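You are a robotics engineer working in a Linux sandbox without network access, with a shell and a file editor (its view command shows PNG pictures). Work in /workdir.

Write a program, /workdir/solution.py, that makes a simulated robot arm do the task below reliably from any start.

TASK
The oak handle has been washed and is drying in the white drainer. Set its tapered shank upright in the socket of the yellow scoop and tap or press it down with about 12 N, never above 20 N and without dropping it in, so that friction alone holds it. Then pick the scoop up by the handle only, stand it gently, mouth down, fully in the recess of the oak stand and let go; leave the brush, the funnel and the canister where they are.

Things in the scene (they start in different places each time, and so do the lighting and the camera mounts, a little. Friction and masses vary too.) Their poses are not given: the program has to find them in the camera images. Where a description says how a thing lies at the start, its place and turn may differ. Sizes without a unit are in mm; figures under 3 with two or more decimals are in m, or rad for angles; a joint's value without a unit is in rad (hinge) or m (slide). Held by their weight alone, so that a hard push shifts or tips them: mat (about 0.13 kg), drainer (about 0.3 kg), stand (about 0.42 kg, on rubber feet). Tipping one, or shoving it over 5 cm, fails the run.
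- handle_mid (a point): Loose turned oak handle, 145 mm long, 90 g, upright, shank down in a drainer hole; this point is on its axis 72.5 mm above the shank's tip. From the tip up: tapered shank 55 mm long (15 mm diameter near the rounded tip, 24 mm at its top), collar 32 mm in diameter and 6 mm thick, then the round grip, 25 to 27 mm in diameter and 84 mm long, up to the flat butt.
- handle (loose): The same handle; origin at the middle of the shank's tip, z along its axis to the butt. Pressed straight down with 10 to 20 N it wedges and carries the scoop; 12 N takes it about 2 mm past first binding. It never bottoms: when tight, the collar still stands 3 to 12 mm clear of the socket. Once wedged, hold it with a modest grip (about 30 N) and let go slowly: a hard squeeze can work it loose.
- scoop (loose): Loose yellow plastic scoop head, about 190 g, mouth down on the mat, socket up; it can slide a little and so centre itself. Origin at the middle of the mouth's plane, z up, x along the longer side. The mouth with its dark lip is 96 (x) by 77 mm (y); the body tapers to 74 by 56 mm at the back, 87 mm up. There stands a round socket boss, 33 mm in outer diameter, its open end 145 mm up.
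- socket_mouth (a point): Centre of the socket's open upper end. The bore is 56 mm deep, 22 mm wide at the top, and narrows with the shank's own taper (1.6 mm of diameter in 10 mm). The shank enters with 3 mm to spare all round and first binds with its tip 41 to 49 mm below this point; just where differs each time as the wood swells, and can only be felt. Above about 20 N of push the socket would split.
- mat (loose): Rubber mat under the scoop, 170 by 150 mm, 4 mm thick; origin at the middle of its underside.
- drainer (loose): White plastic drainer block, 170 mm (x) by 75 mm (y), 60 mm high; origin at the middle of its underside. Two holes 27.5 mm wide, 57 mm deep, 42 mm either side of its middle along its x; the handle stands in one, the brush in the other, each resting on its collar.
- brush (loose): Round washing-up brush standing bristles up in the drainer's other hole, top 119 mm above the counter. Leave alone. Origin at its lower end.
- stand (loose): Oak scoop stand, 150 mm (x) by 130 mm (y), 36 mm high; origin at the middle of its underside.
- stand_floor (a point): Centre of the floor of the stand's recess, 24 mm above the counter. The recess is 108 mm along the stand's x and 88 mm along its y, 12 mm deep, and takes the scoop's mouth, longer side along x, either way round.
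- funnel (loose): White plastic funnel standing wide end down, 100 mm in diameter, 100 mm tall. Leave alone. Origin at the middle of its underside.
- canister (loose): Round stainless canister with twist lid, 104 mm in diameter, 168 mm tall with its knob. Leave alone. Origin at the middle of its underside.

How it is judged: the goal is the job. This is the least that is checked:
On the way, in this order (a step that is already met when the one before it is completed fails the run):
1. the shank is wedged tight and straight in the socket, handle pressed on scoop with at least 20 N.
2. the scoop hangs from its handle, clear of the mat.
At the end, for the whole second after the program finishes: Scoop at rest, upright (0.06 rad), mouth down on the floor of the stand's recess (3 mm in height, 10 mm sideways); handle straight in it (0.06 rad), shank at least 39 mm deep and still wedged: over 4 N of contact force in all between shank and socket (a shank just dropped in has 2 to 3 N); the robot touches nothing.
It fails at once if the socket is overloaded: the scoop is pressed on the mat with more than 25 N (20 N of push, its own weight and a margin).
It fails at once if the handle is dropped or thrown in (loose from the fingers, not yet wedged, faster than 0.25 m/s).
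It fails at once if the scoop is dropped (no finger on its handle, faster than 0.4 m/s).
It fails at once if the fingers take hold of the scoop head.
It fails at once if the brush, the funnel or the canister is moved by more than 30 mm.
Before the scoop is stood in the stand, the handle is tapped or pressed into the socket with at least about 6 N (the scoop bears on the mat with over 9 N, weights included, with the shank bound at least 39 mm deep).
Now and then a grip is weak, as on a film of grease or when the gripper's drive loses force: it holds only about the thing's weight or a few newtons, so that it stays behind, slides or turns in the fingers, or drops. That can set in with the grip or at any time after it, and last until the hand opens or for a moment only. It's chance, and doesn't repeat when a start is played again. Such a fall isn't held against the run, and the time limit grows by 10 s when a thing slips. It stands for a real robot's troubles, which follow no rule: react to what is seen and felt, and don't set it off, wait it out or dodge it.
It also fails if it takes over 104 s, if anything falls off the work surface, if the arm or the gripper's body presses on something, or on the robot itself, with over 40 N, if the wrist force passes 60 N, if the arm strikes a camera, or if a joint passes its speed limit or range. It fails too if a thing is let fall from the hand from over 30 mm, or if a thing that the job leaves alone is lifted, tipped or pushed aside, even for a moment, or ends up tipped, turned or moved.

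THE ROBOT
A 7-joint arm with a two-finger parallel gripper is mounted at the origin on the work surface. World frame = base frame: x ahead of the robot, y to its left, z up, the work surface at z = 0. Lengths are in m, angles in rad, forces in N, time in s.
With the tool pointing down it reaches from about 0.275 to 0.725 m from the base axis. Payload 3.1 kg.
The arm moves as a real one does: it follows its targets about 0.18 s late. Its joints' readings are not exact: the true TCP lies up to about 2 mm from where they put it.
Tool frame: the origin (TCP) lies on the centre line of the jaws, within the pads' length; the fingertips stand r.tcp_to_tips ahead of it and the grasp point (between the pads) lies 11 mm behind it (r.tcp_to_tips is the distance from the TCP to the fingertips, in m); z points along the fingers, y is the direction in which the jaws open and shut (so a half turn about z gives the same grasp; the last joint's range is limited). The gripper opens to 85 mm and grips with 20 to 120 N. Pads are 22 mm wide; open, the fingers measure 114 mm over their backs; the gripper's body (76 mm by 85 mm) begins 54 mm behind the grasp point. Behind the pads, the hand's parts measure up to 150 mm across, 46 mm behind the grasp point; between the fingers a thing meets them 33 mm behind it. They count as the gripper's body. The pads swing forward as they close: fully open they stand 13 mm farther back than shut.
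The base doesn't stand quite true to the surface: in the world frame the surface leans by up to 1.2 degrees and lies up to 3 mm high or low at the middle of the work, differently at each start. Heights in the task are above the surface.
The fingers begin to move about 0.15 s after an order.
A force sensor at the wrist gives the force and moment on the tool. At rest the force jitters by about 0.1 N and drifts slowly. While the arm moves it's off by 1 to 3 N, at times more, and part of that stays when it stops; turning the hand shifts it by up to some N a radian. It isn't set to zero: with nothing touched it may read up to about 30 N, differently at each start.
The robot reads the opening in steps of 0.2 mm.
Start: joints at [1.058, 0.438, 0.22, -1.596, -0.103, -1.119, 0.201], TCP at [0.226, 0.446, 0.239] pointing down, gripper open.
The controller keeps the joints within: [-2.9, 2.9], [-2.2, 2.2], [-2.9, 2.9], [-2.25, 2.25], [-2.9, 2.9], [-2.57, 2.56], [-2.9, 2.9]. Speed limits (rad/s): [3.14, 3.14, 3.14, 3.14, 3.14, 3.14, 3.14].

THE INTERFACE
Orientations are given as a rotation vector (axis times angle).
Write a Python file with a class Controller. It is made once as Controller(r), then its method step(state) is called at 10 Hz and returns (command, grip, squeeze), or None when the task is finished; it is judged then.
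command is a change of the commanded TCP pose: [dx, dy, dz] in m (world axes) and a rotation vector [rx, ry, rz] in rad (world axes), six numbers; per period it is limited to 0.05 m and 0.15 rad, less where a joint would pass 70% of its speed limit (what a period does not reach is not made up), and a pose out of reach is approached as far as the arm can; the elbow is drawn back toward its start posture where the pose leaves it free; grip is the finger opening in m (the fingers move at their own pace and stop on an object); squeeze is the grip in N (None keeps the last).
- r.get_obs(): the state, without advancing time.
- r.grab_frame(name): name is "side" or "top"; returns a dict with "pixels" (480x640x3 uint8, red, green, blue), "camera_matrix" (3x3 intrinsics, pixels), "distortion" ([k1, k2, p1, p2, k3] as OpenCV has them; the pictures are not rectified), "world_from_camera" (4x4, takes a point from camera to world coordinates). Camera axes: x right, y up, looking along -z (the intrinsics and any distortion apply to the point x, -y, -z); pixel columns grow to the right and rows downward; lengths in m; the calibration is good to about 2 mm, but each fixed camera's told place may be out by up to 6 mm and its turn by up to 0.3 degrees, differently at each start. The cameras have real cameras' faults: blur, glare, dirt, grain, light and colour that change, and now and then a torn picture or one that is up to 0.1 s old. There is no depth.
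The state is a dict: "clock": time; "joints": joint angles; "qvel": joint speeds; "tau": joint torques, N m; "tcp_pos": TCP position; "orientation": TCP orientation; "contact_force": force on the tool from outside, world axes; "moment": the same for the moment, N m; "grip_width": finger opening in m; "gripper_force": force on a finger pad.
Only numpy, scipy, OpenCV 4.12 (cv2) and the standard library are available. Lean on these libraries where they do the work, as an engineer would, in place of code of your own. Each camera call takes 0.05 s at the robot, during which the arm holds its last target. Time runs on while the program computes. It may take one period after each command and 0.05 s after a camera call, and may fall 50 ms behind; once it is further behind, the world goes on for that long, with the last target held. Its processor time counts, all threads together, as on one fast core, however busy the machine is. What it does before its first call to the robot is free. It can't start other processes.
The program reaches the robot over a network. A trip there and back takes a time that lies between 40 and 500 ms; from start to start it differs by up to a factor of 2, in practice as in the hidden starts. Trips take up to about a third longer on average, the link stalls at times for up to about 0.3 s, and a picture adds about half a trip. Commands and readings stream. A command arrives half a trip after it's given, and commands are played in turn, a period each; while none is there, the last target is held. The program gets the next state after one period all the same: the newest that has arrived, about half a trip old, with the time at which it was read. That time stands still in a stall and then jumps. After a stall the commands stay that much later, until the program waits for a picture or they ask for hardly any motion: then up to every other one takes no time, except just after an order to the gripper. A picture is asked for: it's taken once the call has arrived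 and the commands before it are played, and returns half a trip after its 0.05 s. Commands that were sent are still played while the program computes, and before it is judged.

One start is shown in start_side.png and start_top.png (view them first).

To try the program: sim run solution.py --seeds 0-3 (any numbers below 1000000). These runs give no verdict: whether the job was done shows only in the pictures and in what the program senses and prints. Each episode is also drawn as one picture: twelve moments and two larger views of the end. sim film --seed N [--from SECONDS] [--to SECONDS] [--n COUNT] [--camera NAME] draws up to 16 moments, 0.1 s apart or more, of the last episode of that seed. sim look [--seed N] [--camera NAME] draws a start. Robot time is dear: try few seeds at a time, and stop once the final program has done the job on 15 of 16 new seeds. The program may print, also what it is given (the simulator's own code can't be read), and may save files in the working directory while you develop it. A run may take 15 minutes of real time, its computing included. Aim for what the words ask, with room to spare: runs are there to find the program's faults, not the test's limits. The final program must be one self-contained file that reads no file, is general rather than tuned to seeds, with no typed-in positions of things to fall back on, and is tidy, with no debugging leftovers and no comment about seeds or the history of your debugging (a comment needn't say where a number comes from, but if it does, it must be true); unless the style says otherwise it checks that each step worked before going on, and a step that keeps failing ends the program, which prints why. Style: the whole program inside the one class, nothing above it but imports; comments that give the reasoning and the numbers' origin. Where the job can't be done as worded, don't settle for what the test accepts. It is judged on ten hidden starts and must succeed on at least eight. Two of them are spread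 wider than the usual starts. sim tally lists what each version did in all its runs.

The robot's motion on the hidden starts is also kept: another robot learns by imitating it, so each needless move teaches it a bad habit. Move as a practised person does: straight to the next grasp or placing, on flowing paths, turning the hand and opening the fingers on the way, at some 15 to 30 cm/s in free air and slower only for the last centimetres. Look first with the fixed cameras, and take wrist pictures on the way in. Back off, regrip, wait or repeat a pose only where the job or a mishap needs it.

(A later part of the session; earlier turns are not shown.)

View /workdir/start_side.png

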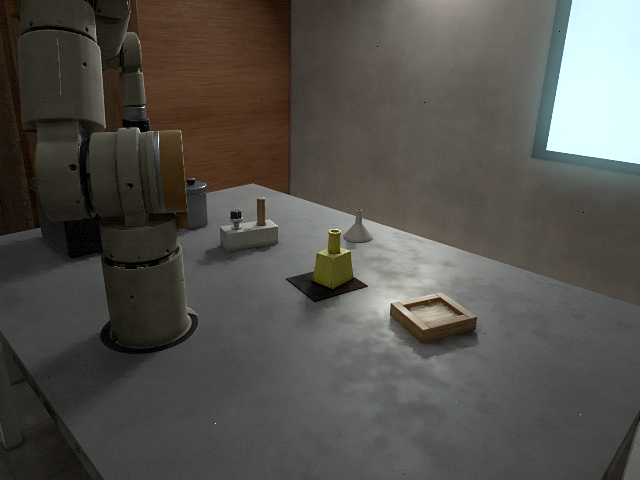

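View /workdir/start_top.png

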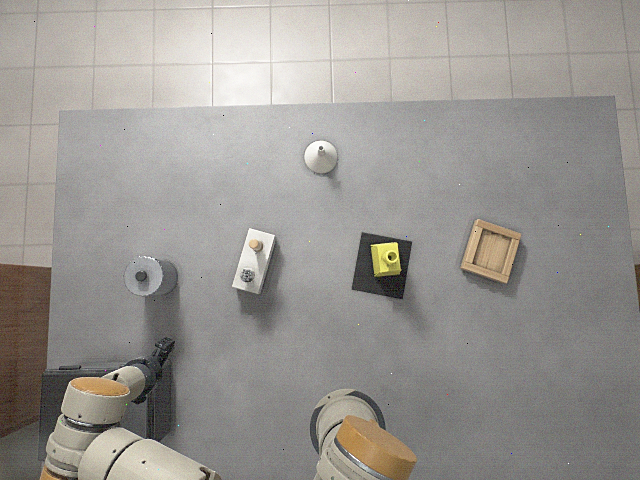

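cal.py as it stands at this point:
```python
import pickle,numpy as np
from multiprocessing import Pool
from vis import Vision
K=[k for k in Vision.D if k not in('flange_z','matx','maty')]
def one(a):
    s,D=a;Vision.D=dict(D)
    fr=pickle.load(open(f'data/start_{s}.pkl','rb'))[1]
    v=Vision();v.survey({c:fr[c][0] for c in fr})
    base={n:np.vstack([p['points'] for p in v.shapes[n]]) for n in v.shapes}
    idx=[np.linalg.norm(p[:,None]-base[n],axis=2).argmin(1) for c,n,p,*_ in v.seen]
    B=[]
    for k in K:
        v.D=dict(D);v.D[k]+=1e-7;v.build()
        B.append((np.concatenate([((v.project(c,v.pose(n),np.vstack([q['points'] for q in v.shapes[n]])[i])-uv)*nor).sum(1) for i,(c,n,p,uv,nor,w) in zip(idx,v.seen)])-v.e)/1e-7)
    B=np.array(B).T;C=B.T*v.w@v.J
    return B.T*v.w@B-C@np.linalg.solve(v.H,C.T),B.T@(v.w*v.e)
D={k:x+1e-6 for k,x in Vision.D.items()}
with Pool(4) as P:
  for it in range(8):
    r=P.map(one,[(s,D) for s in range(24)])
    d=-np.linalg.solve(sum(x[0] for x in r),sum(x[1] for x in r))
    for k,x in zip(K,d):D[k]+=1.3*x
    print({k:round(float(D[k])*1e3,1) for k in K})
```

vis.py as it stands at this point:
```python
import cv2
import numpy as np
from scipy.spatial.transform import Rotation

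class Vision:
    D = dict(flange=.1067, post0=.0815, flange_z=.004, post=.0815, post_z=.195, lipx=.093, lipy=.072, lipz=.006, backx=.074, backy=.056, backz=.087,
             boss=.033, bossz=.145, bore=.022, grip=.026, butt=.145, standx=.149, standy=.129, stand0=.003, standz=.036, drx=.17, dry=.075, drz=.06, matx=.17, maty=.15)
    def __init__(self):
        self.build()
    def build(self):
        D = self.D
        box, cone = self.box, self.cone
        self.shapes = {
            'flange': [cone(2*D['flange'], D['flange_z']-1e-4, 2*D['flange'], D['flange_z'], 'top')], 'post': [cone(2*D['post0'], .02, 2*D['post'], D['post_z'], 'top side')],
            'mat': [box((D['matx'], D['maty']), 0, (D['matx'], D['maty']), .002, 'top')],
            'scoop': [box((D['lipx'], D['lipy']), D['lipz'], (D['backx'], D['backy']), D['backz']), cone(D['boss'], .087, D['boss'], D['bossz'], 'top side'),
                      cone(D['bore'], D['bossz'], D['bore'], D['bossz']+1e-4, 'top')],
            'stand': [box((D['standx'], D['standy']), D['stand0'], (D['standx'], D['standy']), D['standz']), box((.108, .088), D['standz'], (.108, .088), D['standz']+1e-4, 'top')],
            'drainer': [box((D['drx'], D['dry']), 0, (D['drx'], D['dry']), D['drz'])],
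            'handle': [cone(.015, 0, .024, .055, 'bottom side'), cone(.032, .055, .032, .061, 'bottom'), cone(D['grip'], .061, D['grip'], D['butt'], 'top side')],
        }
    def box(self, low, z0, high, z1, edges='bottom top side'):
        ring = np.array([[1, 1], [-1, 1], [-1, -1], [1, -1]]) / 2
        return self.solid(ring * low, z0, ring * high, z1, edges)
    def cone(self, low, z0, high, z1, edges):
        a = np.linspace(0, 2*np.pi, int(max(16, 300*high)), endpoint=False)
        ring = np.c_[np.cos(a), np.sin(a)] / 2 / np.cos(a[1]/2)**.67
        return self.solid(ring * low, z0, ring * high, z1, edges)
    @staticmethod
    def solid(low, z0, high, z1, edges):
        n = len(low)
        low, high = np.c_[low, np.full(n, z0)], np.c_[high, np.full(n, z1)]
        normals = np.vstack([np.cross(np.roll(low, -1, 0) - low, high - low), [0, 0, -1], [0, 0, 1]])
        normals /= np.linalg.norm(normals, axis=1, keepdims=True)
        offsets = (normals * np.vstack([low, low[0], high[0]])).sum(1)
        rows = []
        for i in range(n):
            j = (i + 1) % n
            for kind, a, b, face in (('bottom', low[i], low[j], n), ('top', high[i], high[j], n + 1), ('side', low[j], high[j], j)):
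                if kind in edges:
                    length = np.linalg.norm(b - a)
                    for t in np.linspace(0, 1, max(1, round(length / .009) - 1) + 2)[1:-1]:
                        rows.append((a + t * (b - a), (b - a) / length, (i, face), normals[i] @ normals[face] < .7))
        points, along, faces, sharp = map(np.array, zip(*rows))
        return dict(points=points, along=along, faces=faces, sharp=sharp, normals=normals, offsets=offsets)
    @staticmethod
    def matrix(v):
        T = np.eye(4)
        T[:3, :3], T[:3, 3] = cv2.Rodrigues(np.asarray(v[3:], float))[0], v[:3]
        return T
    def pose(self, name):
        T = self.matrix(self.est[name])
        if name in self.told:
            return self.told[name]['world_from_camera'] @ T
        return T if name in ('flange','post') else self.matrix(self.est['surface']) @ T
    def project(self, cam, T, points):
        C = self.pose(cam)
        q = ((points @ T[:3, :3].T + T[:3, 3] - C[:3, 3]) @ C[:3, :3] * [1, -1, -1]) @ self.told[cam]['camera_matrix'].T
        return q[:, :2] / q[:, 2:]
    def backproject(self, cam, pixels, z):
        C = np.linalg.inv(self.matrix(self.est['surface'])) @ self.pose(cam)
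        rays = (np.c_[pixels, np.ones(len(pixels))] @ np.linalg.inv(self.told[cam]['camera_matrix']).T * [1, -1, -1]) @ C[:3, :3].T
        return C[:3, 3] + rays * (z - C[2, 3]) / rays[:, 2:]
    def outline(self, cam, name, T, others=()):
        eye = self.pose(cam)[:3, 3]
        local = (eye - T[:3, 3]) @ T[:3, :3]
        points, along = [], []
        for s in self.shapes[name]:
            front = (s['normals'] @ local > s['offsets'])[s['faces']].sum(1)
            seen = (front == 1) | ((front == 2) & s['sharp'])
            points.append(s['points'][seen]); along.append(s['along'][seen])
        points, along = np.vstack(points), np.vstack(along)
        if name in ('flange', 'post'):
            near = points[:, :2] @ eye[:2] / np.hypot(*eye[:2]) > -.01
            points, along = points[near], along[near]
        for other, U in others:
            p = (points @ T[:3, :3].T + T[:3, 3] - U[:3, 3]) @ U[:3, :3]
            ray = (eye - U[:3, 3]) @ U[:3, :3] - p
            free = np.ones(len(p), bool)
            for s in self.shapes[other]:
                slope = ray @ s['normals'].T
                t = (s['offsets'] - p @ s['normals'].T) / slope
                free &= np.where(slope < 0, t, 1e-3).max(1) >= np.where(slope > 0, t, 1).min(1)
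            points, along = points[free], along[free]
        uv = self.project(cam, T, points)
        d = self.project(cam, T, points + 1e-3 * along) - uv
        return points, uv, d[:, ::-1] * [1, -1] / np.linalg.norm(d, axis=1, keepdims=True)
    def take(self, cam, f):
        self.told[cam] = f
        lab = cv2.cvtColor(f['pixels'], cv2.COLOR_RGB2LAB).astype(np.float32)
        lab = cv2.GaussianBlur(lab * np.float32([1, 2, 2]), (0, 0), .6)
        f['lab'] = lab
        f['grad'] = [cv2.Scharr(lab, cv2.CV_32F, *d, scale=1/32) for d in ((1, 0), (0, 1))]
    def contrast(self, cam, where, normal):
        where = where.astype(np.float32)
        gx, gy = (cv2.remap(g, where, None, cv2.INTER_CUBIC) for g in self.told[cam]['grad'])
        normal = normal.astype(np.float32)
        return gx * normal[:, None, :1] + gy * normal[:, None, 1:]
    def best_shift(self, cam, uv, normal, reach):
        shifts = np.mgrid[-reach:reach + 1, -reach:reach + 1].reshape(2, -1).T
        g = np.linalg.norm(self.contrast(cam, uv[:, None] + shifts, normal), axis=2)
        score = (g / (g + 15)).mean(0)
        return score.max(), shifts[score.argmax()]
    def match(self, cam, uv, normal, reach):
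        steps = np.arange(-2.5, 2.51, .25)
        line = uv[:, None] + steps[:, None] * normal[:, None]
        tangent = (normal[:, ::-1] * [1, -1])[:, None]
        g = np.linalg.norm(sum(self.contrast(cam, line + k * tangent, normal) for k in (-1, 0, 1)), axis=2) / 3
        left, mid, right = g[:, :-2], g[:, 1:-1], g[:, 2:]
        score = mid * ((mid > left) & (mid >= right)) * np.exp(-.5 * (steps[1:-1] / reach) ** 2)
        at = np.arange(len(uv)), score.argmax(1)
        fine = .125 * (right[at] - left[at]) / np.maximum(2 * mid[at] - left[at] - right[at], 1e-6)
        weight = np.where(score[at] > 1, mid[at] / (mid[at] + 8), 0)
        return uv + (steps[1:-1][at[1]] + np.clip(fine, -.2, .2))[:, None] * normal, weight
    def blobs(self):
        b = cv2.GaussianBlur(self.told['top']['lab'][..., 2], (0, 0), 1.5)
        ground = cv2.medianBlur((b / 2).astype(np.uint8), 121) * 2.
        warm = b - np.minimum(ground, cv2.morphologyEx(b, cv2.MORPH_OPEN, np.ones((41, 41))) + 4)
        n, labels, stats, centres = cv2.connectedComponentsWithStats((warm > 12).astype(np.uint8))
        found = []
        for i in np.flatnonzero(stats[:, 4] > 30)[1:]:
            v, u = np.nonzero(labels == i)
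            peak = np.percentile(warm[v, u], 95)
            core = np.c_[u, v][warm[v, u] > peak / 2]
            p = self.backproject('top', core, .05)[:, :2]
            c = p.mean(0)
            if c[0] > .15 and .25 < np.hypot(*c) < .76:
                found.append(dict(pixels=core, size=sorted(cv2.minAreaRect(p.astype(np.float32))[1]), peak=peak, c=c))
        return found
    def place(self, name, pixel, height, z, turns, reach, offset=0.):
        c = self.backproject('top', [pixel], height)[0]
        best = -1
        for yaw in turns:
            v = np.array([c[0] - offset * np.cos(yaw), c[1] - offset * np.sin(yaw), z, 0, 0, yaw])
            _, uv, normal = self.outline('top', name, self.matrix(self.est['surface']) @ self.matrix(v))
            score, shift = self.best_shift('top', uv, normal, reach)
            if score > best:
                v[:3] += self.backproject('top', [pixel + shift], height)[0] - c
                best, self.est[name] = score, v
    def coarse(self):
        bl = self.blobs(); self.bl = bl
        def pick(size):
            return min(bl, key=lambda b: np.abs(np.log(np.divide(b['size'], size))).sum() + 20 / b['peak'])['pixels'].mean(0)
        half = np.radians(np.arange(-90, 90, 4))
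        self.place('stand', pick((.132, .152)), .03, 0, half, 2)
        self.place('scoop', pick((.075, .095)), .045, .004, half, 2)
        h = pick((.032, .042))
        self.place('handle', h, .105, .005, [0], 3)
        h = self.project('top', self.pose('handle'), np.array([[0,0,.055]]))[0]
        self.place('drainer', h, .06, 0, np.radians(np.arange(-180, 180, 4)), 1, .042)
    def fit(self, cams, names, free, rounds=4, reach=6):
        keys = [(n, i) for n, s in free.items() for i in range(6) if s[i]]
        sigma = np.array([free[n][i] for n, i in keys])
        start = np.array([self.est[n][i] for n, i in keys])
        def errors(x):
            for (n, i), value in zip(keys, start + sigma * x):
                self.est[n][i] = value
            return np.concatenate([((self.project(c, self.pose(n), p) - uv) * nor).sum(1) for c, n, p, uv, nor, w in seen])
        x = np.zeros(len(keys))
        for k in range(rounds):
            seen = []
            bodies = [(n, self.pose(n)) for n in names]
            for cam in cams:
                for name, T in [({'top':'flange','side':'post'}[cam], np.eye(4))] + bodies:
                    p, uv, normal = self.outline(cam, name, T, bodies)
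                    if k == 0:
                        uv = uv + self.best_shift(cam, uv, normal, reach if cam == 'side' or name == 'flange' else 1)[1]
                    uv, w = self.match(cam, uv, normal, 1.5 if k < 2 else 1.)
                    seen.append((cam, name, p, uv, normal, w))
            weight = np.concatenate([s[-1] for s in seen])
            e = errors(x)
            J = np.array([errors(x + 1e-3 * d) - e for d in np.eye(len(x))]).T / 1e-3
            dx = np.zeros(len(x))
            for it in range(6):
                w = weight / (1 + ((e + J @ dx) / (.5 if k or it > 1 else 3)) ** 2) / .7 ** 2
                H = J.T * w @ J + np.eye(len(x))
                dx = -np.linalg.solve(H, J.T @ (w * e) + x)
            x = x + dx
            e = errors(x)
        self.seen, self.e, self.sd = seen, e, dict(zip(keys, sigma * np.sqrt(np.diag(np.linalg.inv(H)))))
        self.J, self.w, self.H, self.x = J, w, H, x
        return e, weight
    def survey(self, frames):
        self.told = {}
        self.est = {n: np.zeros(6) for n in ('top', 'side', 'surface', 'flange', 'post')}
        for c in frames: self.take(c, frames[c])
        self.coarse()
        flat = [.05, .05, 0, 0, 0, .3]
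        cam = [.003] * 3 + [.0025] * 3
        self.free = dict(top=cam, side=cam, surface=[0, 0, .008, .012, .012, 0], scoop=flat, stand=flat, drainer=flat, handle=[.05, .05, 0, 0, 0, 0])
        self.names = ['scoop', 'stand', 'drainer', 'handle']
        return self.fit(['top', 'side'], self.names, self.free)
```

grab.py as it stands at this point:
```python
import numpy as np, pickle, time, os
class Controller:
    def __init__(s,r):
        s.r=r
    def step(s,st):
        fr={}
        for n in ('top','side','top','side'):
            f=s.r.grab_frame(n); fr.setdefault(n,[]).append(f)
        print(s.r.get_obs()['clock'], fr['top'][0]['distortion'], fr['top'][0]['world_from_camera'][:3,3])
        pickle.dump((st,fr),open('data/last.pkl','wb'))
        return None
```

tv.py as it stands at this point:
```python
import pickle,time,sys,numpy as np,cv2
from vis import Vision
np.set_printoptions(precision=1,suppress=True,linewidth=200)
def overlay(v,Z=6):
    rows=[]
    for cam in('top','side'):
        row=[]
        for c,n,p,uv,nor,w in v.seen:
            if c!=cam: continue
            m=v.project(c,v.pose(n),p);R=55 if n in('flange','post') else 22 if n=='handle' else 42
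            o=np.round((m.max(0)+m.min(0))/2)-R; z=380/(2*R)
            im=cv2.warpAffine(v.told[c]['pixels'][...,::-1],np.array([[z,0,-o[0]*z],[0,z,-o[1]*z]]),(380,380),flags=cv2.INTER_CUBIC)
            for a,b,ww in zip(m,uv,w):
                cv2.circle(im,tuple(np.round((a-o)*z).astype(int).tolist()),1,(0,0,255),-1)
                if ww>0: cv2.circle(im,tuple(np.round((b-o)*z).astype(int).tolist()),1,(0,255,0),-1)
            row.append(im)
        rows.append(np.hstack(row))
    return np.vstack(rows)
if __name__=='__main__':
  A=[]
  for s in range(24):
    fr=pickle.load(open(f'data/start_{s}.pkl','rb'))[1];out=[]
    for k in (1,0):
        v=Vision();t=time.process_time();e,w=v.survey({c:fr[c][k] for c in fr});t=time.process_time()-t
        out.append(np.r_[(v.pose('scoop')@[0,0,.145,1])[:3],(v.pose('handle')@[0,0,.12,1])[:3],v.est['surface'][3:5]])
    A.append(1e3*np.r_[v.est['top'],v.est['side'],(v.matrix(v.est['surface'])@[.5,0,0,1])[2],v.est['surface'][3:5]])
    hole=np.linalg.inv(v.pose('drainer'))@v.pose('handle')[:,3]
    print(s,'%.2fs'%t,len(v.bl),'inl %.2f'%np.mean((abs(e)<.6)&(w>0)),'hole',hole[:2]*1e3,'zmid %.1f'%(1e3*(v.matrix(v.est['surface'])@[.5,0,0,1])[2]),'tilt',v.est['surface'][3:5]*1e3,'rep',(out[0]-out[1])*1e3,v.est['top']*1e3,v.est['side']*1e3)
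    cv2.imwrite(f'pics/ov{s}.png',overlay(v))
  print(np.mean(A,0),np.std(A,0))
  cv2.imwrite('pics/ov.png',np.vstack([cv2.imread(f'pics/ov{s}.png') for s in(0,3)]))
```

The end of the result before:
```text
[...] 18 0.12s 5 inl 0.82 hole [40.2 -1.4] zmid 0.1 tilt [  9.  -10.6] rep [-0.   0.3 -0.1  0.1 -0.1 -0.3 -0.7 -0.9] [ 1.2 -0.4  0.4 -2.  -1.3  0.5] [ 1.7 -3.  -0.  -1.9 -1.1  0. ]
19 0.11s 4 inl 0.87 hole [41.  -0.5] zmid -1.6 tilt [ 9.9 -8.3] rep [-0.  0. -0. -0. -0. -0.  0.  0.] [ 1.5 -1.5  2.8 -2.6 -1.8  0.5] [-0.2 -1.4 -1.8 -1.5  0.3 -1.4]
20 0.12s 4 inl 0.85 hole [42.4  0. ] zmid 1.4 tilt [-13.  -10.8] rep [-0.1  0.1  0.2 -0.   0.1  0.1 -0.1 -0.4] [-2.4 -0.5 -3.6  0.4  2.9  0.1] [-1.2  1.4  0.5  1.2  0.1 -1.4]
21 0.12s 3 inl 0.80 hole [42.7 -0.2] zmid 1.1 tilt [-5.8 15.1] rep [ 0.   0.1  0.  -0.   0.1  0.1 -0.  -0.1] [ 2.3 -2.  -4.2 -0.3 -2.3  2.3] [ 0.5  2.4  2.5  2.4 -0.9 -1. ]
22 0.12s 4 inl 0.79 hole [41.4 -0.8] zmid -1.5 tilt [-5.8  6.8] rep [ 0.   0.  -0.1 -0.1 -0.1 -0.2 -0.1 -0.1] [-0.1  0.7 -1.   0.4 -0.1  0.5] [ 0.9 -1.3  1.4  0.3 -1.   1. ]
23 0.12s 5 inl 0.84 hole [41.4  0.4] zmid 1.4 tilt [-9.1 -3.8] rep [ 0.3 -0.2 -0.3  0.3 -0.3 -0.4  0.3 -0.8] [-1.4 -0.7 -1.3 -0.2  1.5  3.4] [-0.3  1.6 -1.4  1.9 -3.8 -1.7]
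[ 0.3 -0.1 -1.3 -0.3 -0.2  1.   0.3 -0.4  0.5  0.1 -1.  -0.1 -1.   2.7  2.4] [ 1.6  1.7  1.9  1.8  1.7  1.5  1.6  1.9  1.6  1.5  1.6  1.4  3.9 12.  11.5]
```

```bash
cd /workdir; python3 -c "
import cv2,numpy as np
cv2.imwrite('pics/ov.png',np.vstack([cv2.imread(f'pics/ov{s}.png') for s in(5,8,3)]))"
```

View /workdir/pics/ov.png

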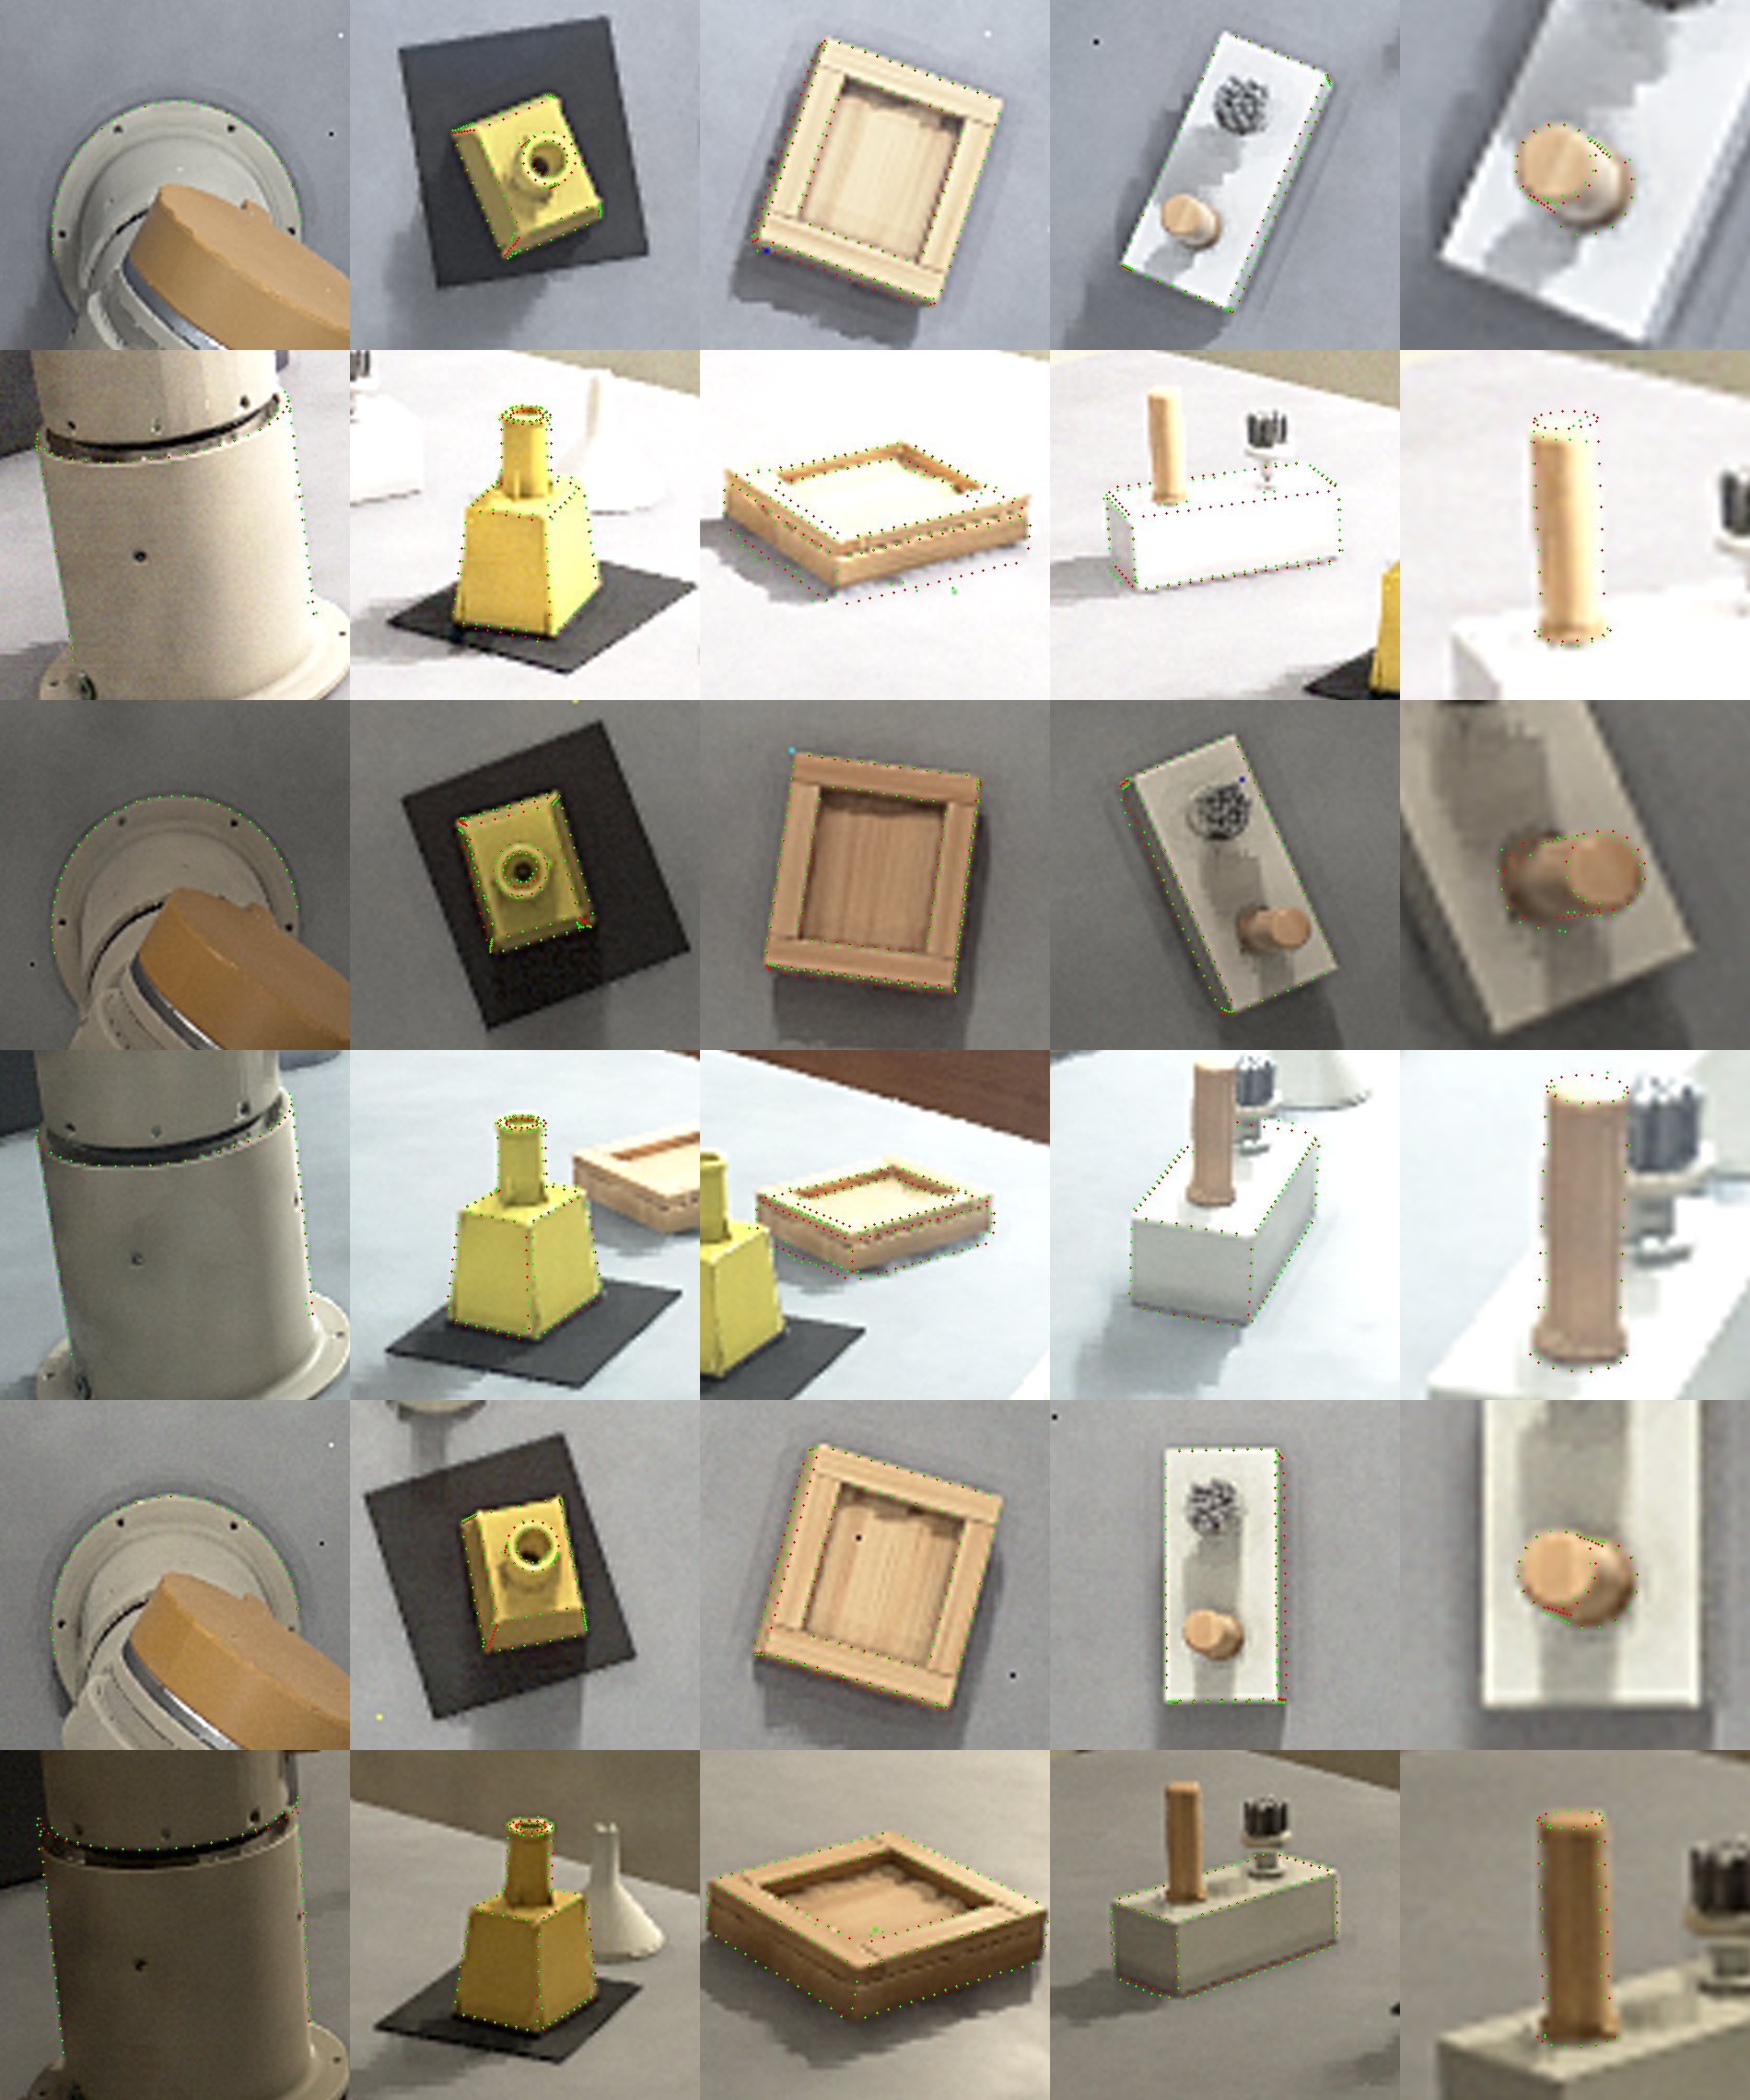

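```bash
cd /workdir; python3 - <<'E'
s=open('vis.py').read()
s=s.replace("D['post_z'], 'top side')],","D['post_z'], 'top side'), cone(2*D['link'], D['link_z'], 2*D['link'], .255, 'bottom side')],").replace("flange=.1067,","flange=.1067, link=.0775, link_z=.210,")
s=s.replace("def fit(self, cams, names, free, rounds=4, reach=6):","def fit(self, cams, names, free, rounds=4, reach=2):")
s=s.replace("""                for name, T in [({'top':'flange','side':'post'}[cam], np.eye(4))] + bodies:
                    p, uv, normal = self.outline(cam, name, T, bodies)
                    if k == 0:
                        uv = uv + self.best_shift(cam, uv, normal, reach if cam == 'side' or name == 'flange' else 1)[1]
""","""                views = {name: self.outline(cam, name, T, bodies) for name, T in [({'top':'flange','side':'post'}[cam], np.eye(4))] + bodies}
                if k == 0:
                    common = self.best_shift(cam, *[np.vstack([v[i] for v in views.values()]) for i in (1, 2)], 7)[1]
                for name, (p, uv, normal) in views.items():
                    if k == 0:
                        uv = uv + common
                        uv = uv + self.best_shift(cam, uv, normal, 5 if name in ('flange', 'post') else reach)[1]
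""").replace("g + 15","g + 6")
open('vis.py','w').write(s)
E
sed -i "s/^K=.*/K=['link','link_z','post','post0']/; s/range(8)/range(4)/" cal.py; export OMP_NUM_THREADS=1; python3 cal.py; python3 tv.py
```

```text
{'link': 75.5, 'link_z': 206.5, 'post': 81.7, 'post0': 81.6}
{'link': 75.4, 'link_z': 205.6, 'post': 81.7, 'post0': 81.7}
{'link': 75.3, 'link_z': 205.5, 'post': 81.7, 'post0': 81.6}
{'link': 75.4, 'link_z': 205.5, 'post': 81.6, 'post0': 81.6}
0 0.13s 4 inl 0.84 hole [42.1 -0.3] zmid 0.9 tilt [12.5  1.7] rep [-0.1 -0.   0.1 -0.  -0.   0.1 -0.1 -0.5] [ 1.6 -2.3 -1.7 -2.2 -0.3  2.3] [-1.5  2.1  2.3  1.2 -1.   1.6]
1 0.12s 4 inl 0.81 hole [41.8 -0.3] zmid 0.0 tilt [ 1.  14.1] rep [-0.  -0.   0.1 -0.1 -0.   0.1 -0.   0.2] [ 3.6  2.5  0.7  1.5 -3.4  0.9] [-1.7  2.1  0.8  2.1  2.   0.1]
2 0.13s 4 inl 0.83 hole [40.7 -0.2] zmid 2.0 tilt [13.9 -4.6] rep [ 0.  -0.  -0.  -0.1 -0.1 -0.1  0.1 -0. ] [ 0.3 -3.5 -1.2 -3.3  0.3  1.7] [-0.3 -0.5  4.6 -1.5 -0.5  0.5]
3 0.12s 4 inl 0.82 hole [43.   0.2] zmid -1.0 tilt [  2.3 -17.2] rep [-0.   0.  -0.1 -0.1  0.  -0.1  0.   0.1] [-2.  -0.7 -0.9 -0.8  1.9  0.5] [-1.6  3.9  2.9  2.5  0.4 -0.9]
4 0.12s 4 inl 0.83 hole [41.2 -0.3] zmid 1.2 tilt [-0.9 13.3] rep [-0.1 -0.   0.2 -0.1  0.2  0.2  0.1 -0.4] [ 0.   2.2 -0.3  3.1  0.8  4.7] [-1.2  1.   1.5  0.1 -3.4 -1.5]
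5 0.12s 4 inl 0.74 hole [41.8  0.4] zmid -2.2 tilt [16.3  5.7] rep [-0.3 -0.3 -0.  -0.5 -0.2  1.4  4.2 -5.1] [-0.4 -0.4  1.1  0.2 -1.2  2.1] [-0.6 -2.  -1.8 -0.7 -1.6 -1.3]
6 0.13s 3 inl 0.83 hole [42.2  0.8] zmid 4.4 tilt [ 1.7 10. ] rep [-0.1 -0.2 -0.3  0.2 -0.1 -0.3  0.1  0.4] [-1.4  1.7 -0.5  2.4  2.5 -1.4] [ 1.   0.   3.  -1.3  0.3  1.9]
7 0.12s 5 inl 0.77 hole [42.9  0.6] zmid 0.1 tilt [15.7 -7.8] rep [ 0.1 -0.  -0.1  0.1 -0.1  0.   0.1  0.1] [-1.4  0.3  0.8 -0.8  1.3 -0.1] [ 1.7  0.1 -1.4  0.2 -2.2  0.3]
8 0.13s 4 inl 0.77 hole [42.2 -0.6] zmid -0.4 tilt [-2.3  7.6] rep [-0.1  0.1  0.1 -0.1  0.1  0.1 -0.1 -0. ] [-0.5 -0.5 -0.8 -0.3  0.9  1. ] [-3.1  2.3 -0.6  2.   0.6 -0.3]
9 0.14s 7 inl 0.78 hole [40.8  0.4] zmid 1.2 tilt [-1.4 15.7] rep [ 0.1 -0.2 -0.6  0.5 -0.3 -0.6 -0.2  0.5] [ 1.3 -3.1 -1.7 -3.3 -0.1  2.9] [ 1.8  1.1  2.3  1.1 -3.6  0.2]
10 0.13s 4 inl 0.84 hole [41.5  0.2] zmid 1.7 tilt [ 9.4 15.1] rep [-0.3 -0.  -0.8 -0.3 -0.1 -0.6 -0.4 -0.7] [-0.3  0.3  0.3 -0.  -0.3  2.1] [ 1.1 -1.9  2.5 -0.8 -2.6  0.8]
11 0.12s 3 inl 0.74 hole [41.6 -0.2] zmid -1.1 tilt [-8.5 -8. ] rep [ 0.1  0.3 -0.9  0.1  0.1 -0.8  1.   1.6] [-0.6  2.6 -1.6  2.3  0.9 -0. ] [-0.8 -1.6 -0.7 -0.5  0.3  0.4]
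12 0.12s 4 inl 0.80 hole [43.1  0.9] zmid 0.6 tilt [ -9.2 -10. ] rep [-0.1  0.1 -0.3  0.9 -0.4 -0.3  0.7  1.2] [ 0.9 -0.4  1.8 -1.1 -1.9  2.8] [ 4.1 -0.6  0.9  0.1 -4.3 -2.3]
13 0.13s 3 inl 0.80 hole [42.4  0.2] zmid -1.8 tilt [ 5.6 11.6] rep [ 0.1  0.   0.2  0.2  0.1  0.2  0.4 -0.7] [ 1.1 -2.2 -1.6 -1.9 -0.6  0.8] [ 0.5  0.   0.6  0.5 -1.1  1. ]
14 0.13s 3 inl 0.85 hole [42.7  0.6] zmid 0.8 tilt [-6.1 -9.3] rep [ 0.1  0.  -0.1  0.   0.1 -0.1 -0.1 -0.1] [ 1.4  1.   0.1  0.8 -1.2 -0.4] [ 2.1  2.4  0.4  1.  -0.1 -1.5]
15 0.12s 4 inl 0.82 hole [40.8 -0.3] zmid -4.4 tilt [17.  -1.2] rep [-0.   0.   0.1  0.  -0.   0.1 -0.  -0.3] [ 1.   0.  -2.3  0.1 -1.4 -1. ] [1.7 1.9 1.2 1.3 0.5 0.1]
16 0.13s 3 inl 0.74 hole [43.3 -0.3] zmid 3.1 tilt [7.2 2.4] rep [ 0.  -0.1  0.2 -0.3 -0.2  0.2 -0.1 -0.2] [-1.6  0.6 -2.   1.1  2.8  0.5] [-1.8  0.3 -1.8 -0.4 -0.7 -0.1]
17 0.12s 3 inl 0.70 hole [41.7 -0.1] zmid -2.5 tilt [ 4.7 -5.8] rep [-0.  -0.   0.5 -0.2  0.   0.7 -0.3 -0.7] [ 0.7  2.  -1.4  2.3 -3.8  1.9] [ 0.3 -1.1 -2.5  2.  -1.2 -2.5]
18 0.12s 5 inl 0.79 hole [40.2 -1.4] zmid 0.9 tilt [  9.3 -11.1] rep [-0.   0.3 -0.2  0.2 -0.1 -0.4 -0.6 -0.6] [ 1.2 -0.4  0.9 -1.9 -1.3  0.7] [ 1.7 -2.5  0.5 -1.6 -1.1  0.1]
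19 0.12s 4 inl 0.84 hole [41.  -0.5] zmid -0.7 tilt [10.  -8.8] rep [-0.  -0.  -0.2 -0.  -0.  -0.2  0.   0.1] [ 1.4 -1.5  3.4 -2.5 -1.8  0.7] [-0.4 -1.  -1.4 -1.2  0.2 -0.9]
20 0.12s 4 inl 0.83 hole [42.4  0. ] zmid 2.8 tilt [-12.7 -11.5] rep [-0.1  0.1  0.2 -0.   0.   0.1 -0.2 -0.5] [-2.5 -0.4 -2.8  0.5  2.9  0.3] [-1.6  2.2  1.   1.7  0.  -1. ]
21 0.13s 3 inl 0.78 hole [42.6 -0.2] zmid 5.0 tilt [-4.3 14.3] rep [ 0.  -0.1 -3.1 -0.3 -0.6 -2.6 -1.2  0.4] [ 2.2 -1.9 -2.7 -0.  -2.1  2.8] [-0.1  4.7  2.8  3.4 -1.1 -1.4]
22 0.12s 4 inl 0.77 hole [41.4 -0.8] zmid -0.7 tilt [-5.6  6.3] rep [ 0.   0.  -0.1 -0.1 -0.2 -0.1 -0.1  0.1] [-0.2  0.7 -0.6  0.4  0.   0.8] [ 0.5 -1.   1.6  0.6 -1.1  1.3]
23 0.12s 5 inl 0.82 hole [41.4  0.5] zmid 2.3 tilt [-9.1 -4.5] rep [ 0.3 -0.1 -0.2  0.3 -0.3 -0.4  0.3 -0.6] [-1.4 -0.7 -0.9 -0.1  1.6  3.6] [-0.7  2.1 -1.1  2.3 -3.9 -1.3]
[ 0.2 -0.2 -0.6 -0.1 -0.2  1.3  0.1  0.6  0.7  0.6 -1.1 -0.3  0.5  2.8  0.7] [ 1.4  1.7  1.5  1.7  1.8  1.4  1.6  1.9  1.8  1.4  1.6  1.2  2.1  8.8 10.1]
```

```bash
cd /workdir; python3 - <<'E'
s=open('vis.py').read()
s=s.replace("link=.0775, link_z=.210","link=.0754, link_z=.2055")
s=s.replace("self.matrix(self.est['surface'])","self.surface()")
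s=s.replace("    def pose(self, name):","""    def surface(self):
        T = self.matrix(self.est['surface']); T[2, 3] -= .5 * T[2, 0]
        return T
    def pose(self, name):""")
s=s.replace("surface=[0, 0, .008,","surface=[0, 0, .002,")
s=s.replace("        return self.fit(['top', 'side'], self.names, self.free)","""        guess, best = self.est, None
        for lean in ((0, 0), (1, 1), (1, -1), (-1, 1), (-1, -1)):
            self.est = {n: v.copy() for n, v in guess.items()}
            self.est['surface'][3:5] = .011 * np.array(lean)
            e, w = self.fit(['top', 'side'], self.names, self.free, rounds=2, reach=1)
            score = np.mean(w / (1 + (e / .5) ** 2))
            if best is None or score > best[0]: best = score, self.est
        self.est = best[1]
        return self.fit(['top', 'side'], self.names, self.free, rounds=3, reach=0)""")
s=s.replace("start = np.array([self.est[n][i] for n, i in keys])","now = np.array([self.est[n][i] for n, i in keys])\n        start = now * [n in names for n, i in keys]").replace("x = np.zeros(len(keys))","x = (now - start) / sigma").replace("if k == 0:","if k == 0 and reach:").replace("if k or it > 1","if k or it > 1 or not reach")
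open('vis.py','w').write(s)
E
sed -i "s/v.matrix(v.est\['surface'\])/v.surface()/g" tv.py; OMP_NUM_THREADS=1 python3 tv.py | cut -c1-125
cat > proto_m.py <<'E'
from scipy.interpolate import BSpline
import pickle
class Controller(Vision):
    def __init__(s, r):
        s.r=r; s.build(); s.plan=s.job(); s.log=[]; s.pics=[]; s.tag=''
    def step(s, st):
        s.st=st
        out=next(s.plan,None)
        s.log.append(dict(st,cmd=s.pos.copy(),tag=s.tag))
        if out is None: pickle.dump((s.log,s.pics,s.est),open('data/last.pkl','wb'))
        return out
    def send(s,pos,rot=None):
        rot=s.rot if rot is None else rot
        c=np.r_[pos-s.pos,(rot*s.rot.inv()).as_rotvec()]
        s.pos,s.rot=np.array(pos),rot
        return c,s.grip,s.squeeze
    def hold(s,n):
        for _ in range(n): yield s.send(s.pos)
    def move(s,pts,rot=None,v=.25,a=.6):
        P=np.array([s.pos,*pts]);k=min(2,len(P)-1)
        c=BSpline(np.r_[[0]*k,np.linspace(0,1,len(P)-k+1),[1]*k],P,k)(np.linspace(0,1,300))
        d=np.r_[0,np.cumsum(np.linalg.norm(np.diff(c,axis=0),axis=1))]
        m=(d[1:]+d[:-1])/2
        t=np.r_[0,np.cumsum(np.diff(d)/np.minimum(v,np.sqrt(2*a*np.minimum(m,(d[-1]-m)/2))))]
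        r0=s.rot;w=((r0 if rot is None else rot)*r0.inv()).as_rotvec()
        for x in np.interp(np.linspace(0,t[-1],int(np.ceil(t[-1]*10))+1)[1:],t,d):
            yield s.send(np.array([np.interp(x,d,q) for q in c.T]),Rotation.from_rotvec(w*min(1,x/d[-1]/.8))*r0)
    def snap(s,c):
        s.pics.append((s.tag,c,s.r.grab_frame(c),s.r.get_obs()))
    def job(s):
        s.pos,s.rot=s.st['tcp_pos'].copy(),Rotation.from_rotvec(s.st['orientation']);s.grip,s.squeeze=.05,30
        s.survey({c:s.r.grab_frame(c) for c in('top','side')})
        s.st=s.r.get_obs();s.pos,s.rot=s.st['tcp_pos'].copy(),Rotation.from_rotvec(s.st['orientation'])
        up=s.surface()[:3,2]
        g=(s.pose('handle')@[0,0,.112,1])[:3];m=(s.pose('scoop')@[0,0,.145,1])[:3]
        los=m-s.pose('side')[:3,3];yaw=np.arctan2(los[1],los[0])
        R=lambda y:Rotation.from_matrix(s.surface()[:3,:3])*Rotation.from_euler('xz',[np.pi,y])
        s.tag='reach';yield from s.move([g+.13*up,g],R(yaw));yield from s.hold(4)
        s.tag='close';s.grip=0;yield from s.hold(10);s.snap('side')
        s.tag='carry';yield from s.move([g+.1*up,g+.19*up,m+.16*up,m+.118*up]);yield from s.hold(5);s.snap('side');s.snap('top')
        yield from s.hold(2)
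        f0=s.st['contact_force'];s.tag='ins'
        F=lambda:(s.st['contact_force']-f0)@up
        while F()<10.5:
            depth=.112-(s.pos-m)@up
            if depth>.06 or (depth<.03 and F()>4):break
            yield s.send(s.pos-up*(.002 if .006<depth<.034 else .0004 if F()<2 else .00015))
        s.tag='pressed';yield from s.hold(6);s.snap('side')
        if depth<.03:return
        h=(s.pos-s.pose('scoop')[:3,3])@up;t=(s.pose('stand')@[0,0,.024+h,1])[:3]
        turn=(s.est['stand'][5]-s.est['scoop'][5]+np.pi/2)%np.pi-np.pi/2
        s.tag='carry2';yield from s.move([s.pos+.04*up,s.pos+.07*up,t+.05*up,t+.018*up],R(yaw+turn));yield from s.hold(5);s.snap('side');s.snap('top')
        yield from s.hold(2);f0=s.st['contact_force'];s.tag='place'
        while F()<2.5 and (s.pos-t)@up>-.008: yield s.send(s.pos-up*.0004)
        yield from s.hold(6);s.tag='open'
        for w in np.arange(.024,.05,.002): s.grip=w;yield from s.hold(1)
        yield from s.move([s.pos+.07*up]);yield from s.hold(3);s.snap('side')
E
cat > show.py <<'E'
import pickle,sys,numpy as np
np.set_printoptions(precision=1,suppress=True,linewidth=200,floatmode='fixed',sign=' ')
log=pickle.load(open(sys.argv[1],'rb'))[0];f0=log[0]['contact_force'];m0=log[0]['moment']
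a,b=(map(float,sys.argv[2:4])) if len(sys.argv)>2 else (0,999)
for l in log:
  if a<=l['clock']<=b:print('%.2f %-7s'%(l['clock'],l['tag']),l['cmd']*1e3,(l['tcp_pos']-l['cmd'])*1e3,'F',l['contact_force']-f0,'M',(l['moment']-m0)*100,'w %.1f g %.1f'%(l['grip_width']*1e3,l['gripper_force']))
E
cat vis.py proto_m.py > proto.py; sim run proto.py --seeds 0; cp data/last.pkl data/p0.pkl; python3 show.py data/p0.pkl > p0.txt; head -230 p0.txt
```

```bash
cd /workdir; tail -n +231 p0.txt
```

```text
0 0.30s 4 inl 0.86 hole [42.2 -0.3] zmid 0.1 tilt [12.3  2.1] rep [-0.1  0.   0.  -0.  -0.   0.  -0.1 -0.6] [ 1.6 -2.3 -2.1 -
1 0.29s 4 inl 0.83 hole [41.8 -0.6] zmid -0.3 tilt [ 1.1 14.9] rep [-0.  -0.   0.1 -0.1 -0.   0.  -0.   0.2] [ 3.6  2.4  0.4 
2 0.30s 4 inl 0.85 hole [40.7 -0.2] zmid -0.0 tilt [13.8 -3.6] rep [ 0.1 -0.  -0.  -0.1 -0.1 -0.   0.1  0.1] [ 0.4 -3.6 -2.2 
3 0.29s 4 inl 0.83 hole [42.9  0.2] zmid -3.8 tilt [  1.7 -17.4] rep [-0.1  0.  -0.  -0.1 -0.  -0.   0.1 -0.2] [-1.7 -0.9 -2.
4 0.30s 4 inl 0.85 hole [41.1 -0.3] zmid 0.9 tilt [-1.1 14.1] rep [-0.1 -0.1  0.1 -0.1  0.2  0.   0.1 -0.4] [-0.   2.3 -0.6  
5 0.29s 4 inl 0.76 hole [41.8  0.4] zmid -2.2 tilt [16.2  5.7] rep [-0.3 -0.3 -0.1 -0.5 -0.2  1.3  4.2 -5.4] [-0.3 -0.6  0.8 
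6 0.30s 3 inl 0.86 hole [42.2  0.8] zmid 2.2 tilt [ 1.6 12.2] rep [-0.1 -0.1 -0.1  0.2  0.  -0.1  0.   0.2] [-1.4  2.  -1.2  
7 0.29s 5 inl 0.79 hole [43.   0.7] zmid -0.9 tilt [15.9 -7.1] rep [-0.   0.   0.1  0.  -0.   0.  -0.  -0.2] [-1.2  0.3  0.4 
8 0.30s 4 inl 0.81 hole [42.3 -0.5] zmid -1.1 tilt [-2.4  8.1] rep [-0.1  0.1  0.  -0.1  0.1  0.1 -0.1  0. ] [-0.4 -0.5 -1.1 
9 0.31s 7 inl 0.82 hole [40.7  0.4] zmid 0.4 tilt [-1.5 16.8] rep [ 0.1 -0.1 -0.2  0.5 -0.2 -0.2 -0.2  0.5] [ 1.3 -3.1 -2.2 -
10 0.30s 4 inl 0.86 hole [41.4  0.1] zmid 0.2 tilt [ 9.  16.3] rep [-0.3 -0.  -0.1 -0.3  0.  -0.1 -0.1 -0.9] [-0.3  0.3 -0.4 
11 0.29s 3 inl 0.78 hole [41.7 -0.2] zmid -3.1 tilt [-8.9 -8.8] rep [ 0.2  0.8 -0.5  0.1  0.3 -0.3  1.4  2.2] [-0.5  2.4 -2.4
12 0.29s 4 inl 0.83 hole [43.2  0.7] zmid -0.3 tilt [ -9.8 -10.7] rep [-0.   0.   0.   0.1  0.   0.   0.2 -0.1] [ 1.  -0.2  1
13 0.30s 3 inl 0.83 hole [42.5  0.2] zmid -1.7 tilt [ 5.4 12.4] rep [ 0.1 -0.   0.1  0.2  0.1  0.1  0.4 -0.7] [ 1.1 -2.4 -2.1
14 0.30s 3 inl 0.88 hole [42.7  0.6] zmid -0.4 tilt [-6.2 -9. ] rep [ 0.1  0.1 -0.   0.   0.  -0.  -0.  -0.1] [ 1.6  1.  -0.7
15 0.30s 4 inl 0.84 hole [40.8 -0.3] zmid -3.8 tilt [17.4 -1.9] rep [ 0.   0.   0.  -0.  -0.   0.  -0.  -0.2] [ 1.  -0.2 -2.3
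16 0.30s 3 inl 0.85 hole [42.9  0.8] zmid 2.3 tilt [-9.  1.] rep [-0.  -0.1  0.1 -0.4 -0.3  0.1  0.1  0.1] [-2.6  1.4  0.3  1
17 0.30s 3 inl 0.83 hole [41.9 -0.6] zmid -0.3 tilt [13.7 -4.5] rep [-0.4 -0.9 -0.2 -0.1 -0.2 -0.  -0.3  0.4] [ 2.2  2.3 -0.5
18 0.30s 5 inl 0.82 hole [40.3 -1.4] zmid -0.0 tilt [  8.9 -11.1] rep [-0.   0.2 -0.1  0.2 -0.1 -0.3 -0.7 -0.7] [ 1.2 -0.4  0
19 0.30s 4 inl 0.86 hole [41.  -0.5] zmid -1.5 tilt [10.  -8.5] rep [-0.   0.  -0.  -0.  -0.  -0.   0.   0.1] [ 1.5 -1.6  2.8
20 0.30s 4 inl 0.85 hole [42.5  0.1] zmid 0.6 tilt [-13.  -10.1] rep [-0.1  0.   0.  -0.   0.  -0.1 -0.2 -0.4] [-2.4 -0.4 -3.
21 0.30s 3 inl 0.80 hole [42.8 -0.1] zmid 1.1 tilt [-5.3 16.5] rep [-0.1  0.1 -0.   0.   0.2  0.1 -0.2 -0.5] [ 2.3 -1.9 -4.4 
22 0.30s 4 inl 0.79 hole [41.4 -0.8] zmid -1.0 tilt [-5.9  6.6] rep [ 0.  -0.  -0.1 -0.1 -0.2 -0.1 -0.1  0. ] [-0.2  0.7 -0.9
23 0.30s 5 inl 0.84 hole [41.4  0.4] zmid 1.0 tilt [-9.3 -3.7] rep [ 0.3 -0.2 -0.2  0.3 -0.3 -0.3  0.2 -0.7] [-1.4 -0.6 -1.5 
[ 0.3 -0.1 -1.  -0.2 -0.2  1.   0.5 -0.1  0.4  0.2 -0.9 -0.7 -0.5  2.3  1.3] [ 1.5  1.7  1.6  1.8  1.7  1.5  1.6  1.8  1.7  1
seed 0: stopped at 4.55 s: the force at the wrist passed 60 N (4.55 s, 0.43 s of it while the program computed)
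  peaks (forces smoothed over 0.04 s; joint_speed as a share of its limit): {'wrist_N': 61.91, 'joint_speed': 0.2}
seed 0 drawn, picture: /workdir/pics/film_27_0.png
1 run
cp: cannot stat 'data/last.pkl': No such file or directory
Traceback (most recent call last):
  File "/workdir/show.py", line 3, in <module>
    log=pickle.load(open(sys.argv[1],'rb'))[0];f0=log[0]['contact_force'];m0=log[0]['moment']
                    ~~~~^^^^^^^^^^^^^^^^^^
FileNotFoundError: [Errno 2] No such file or directory: 'data/p0.pkl'
```

View /workdir/pics/film_27_0.png

```bash
cd /workdir; sim film --seed 0 --from 3.4 --to 4.55 --n 6 --camera side; ls . data
```

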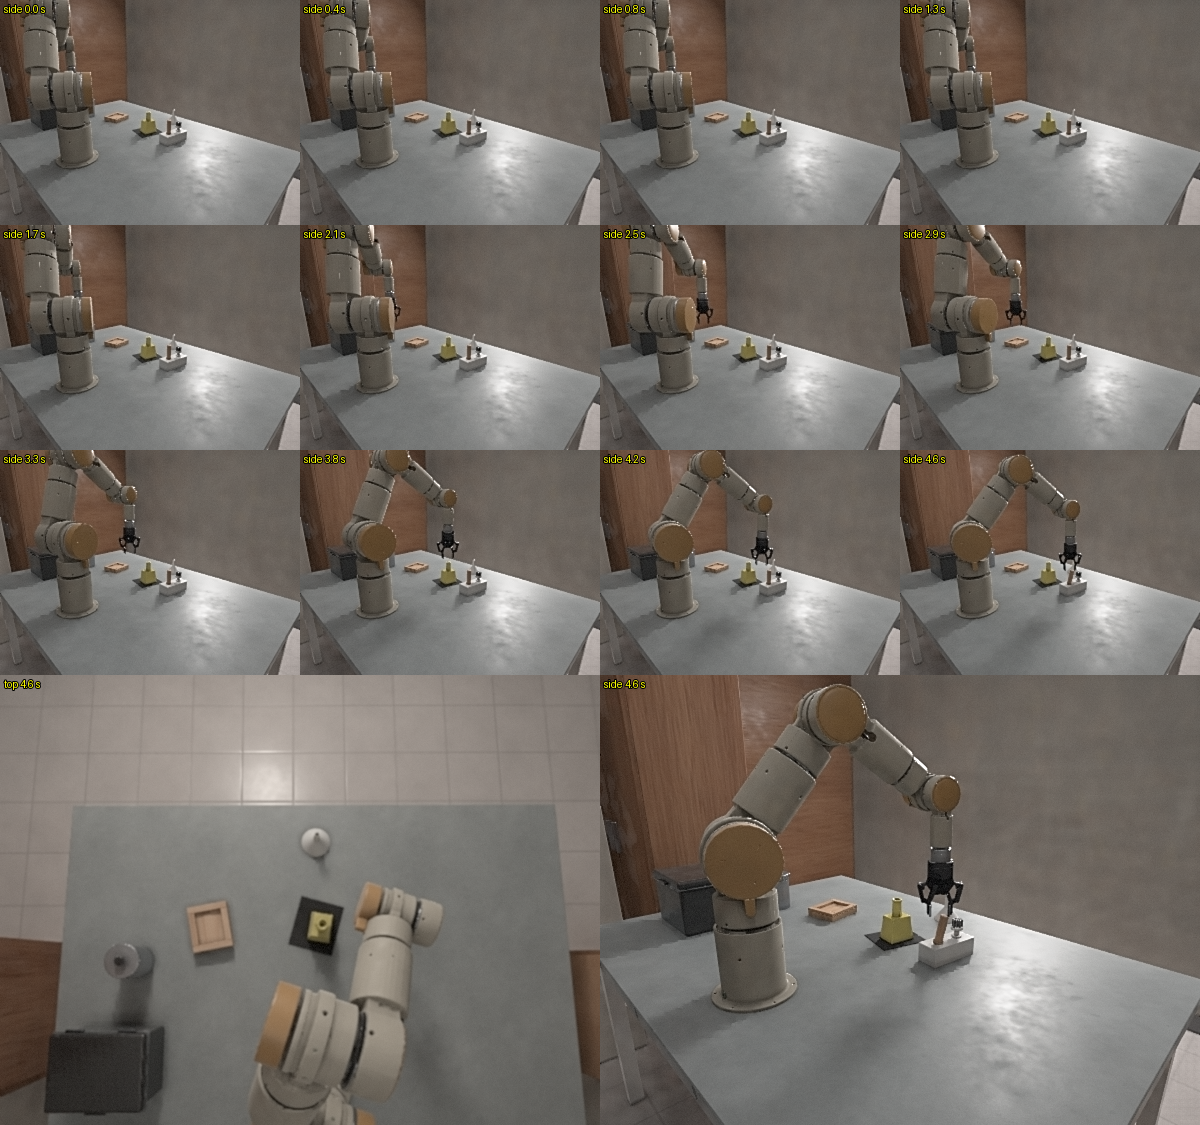

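```text
picture: /workdir/pics/part_0_0.png
.:
cal.py
cal0.py
data
grab.py
mont.py
p0.txt
pics
proto.py
proto_m.py
show.py
start_side.png
start_top.png
tv.py
vis.py
zoom.py

data:
start_0.pkl
start_1.pkl
start_10.pkl
start_11.pkl
start_12.pkl
start_13.pkl
start_14.pkl
start_15.pkl
start_16.pkl
start_17.pkl
start_18.pkl
start_19.pkl
start_2.pkl
start_20.pkl
start_21.pkl
start_22.pkl
start_23.pkl
start_3.pkl
start_4.pkl
start_5.pkl
start_6.pkl
start_7.pkl
start_8.pkl
start_9.pkl
```

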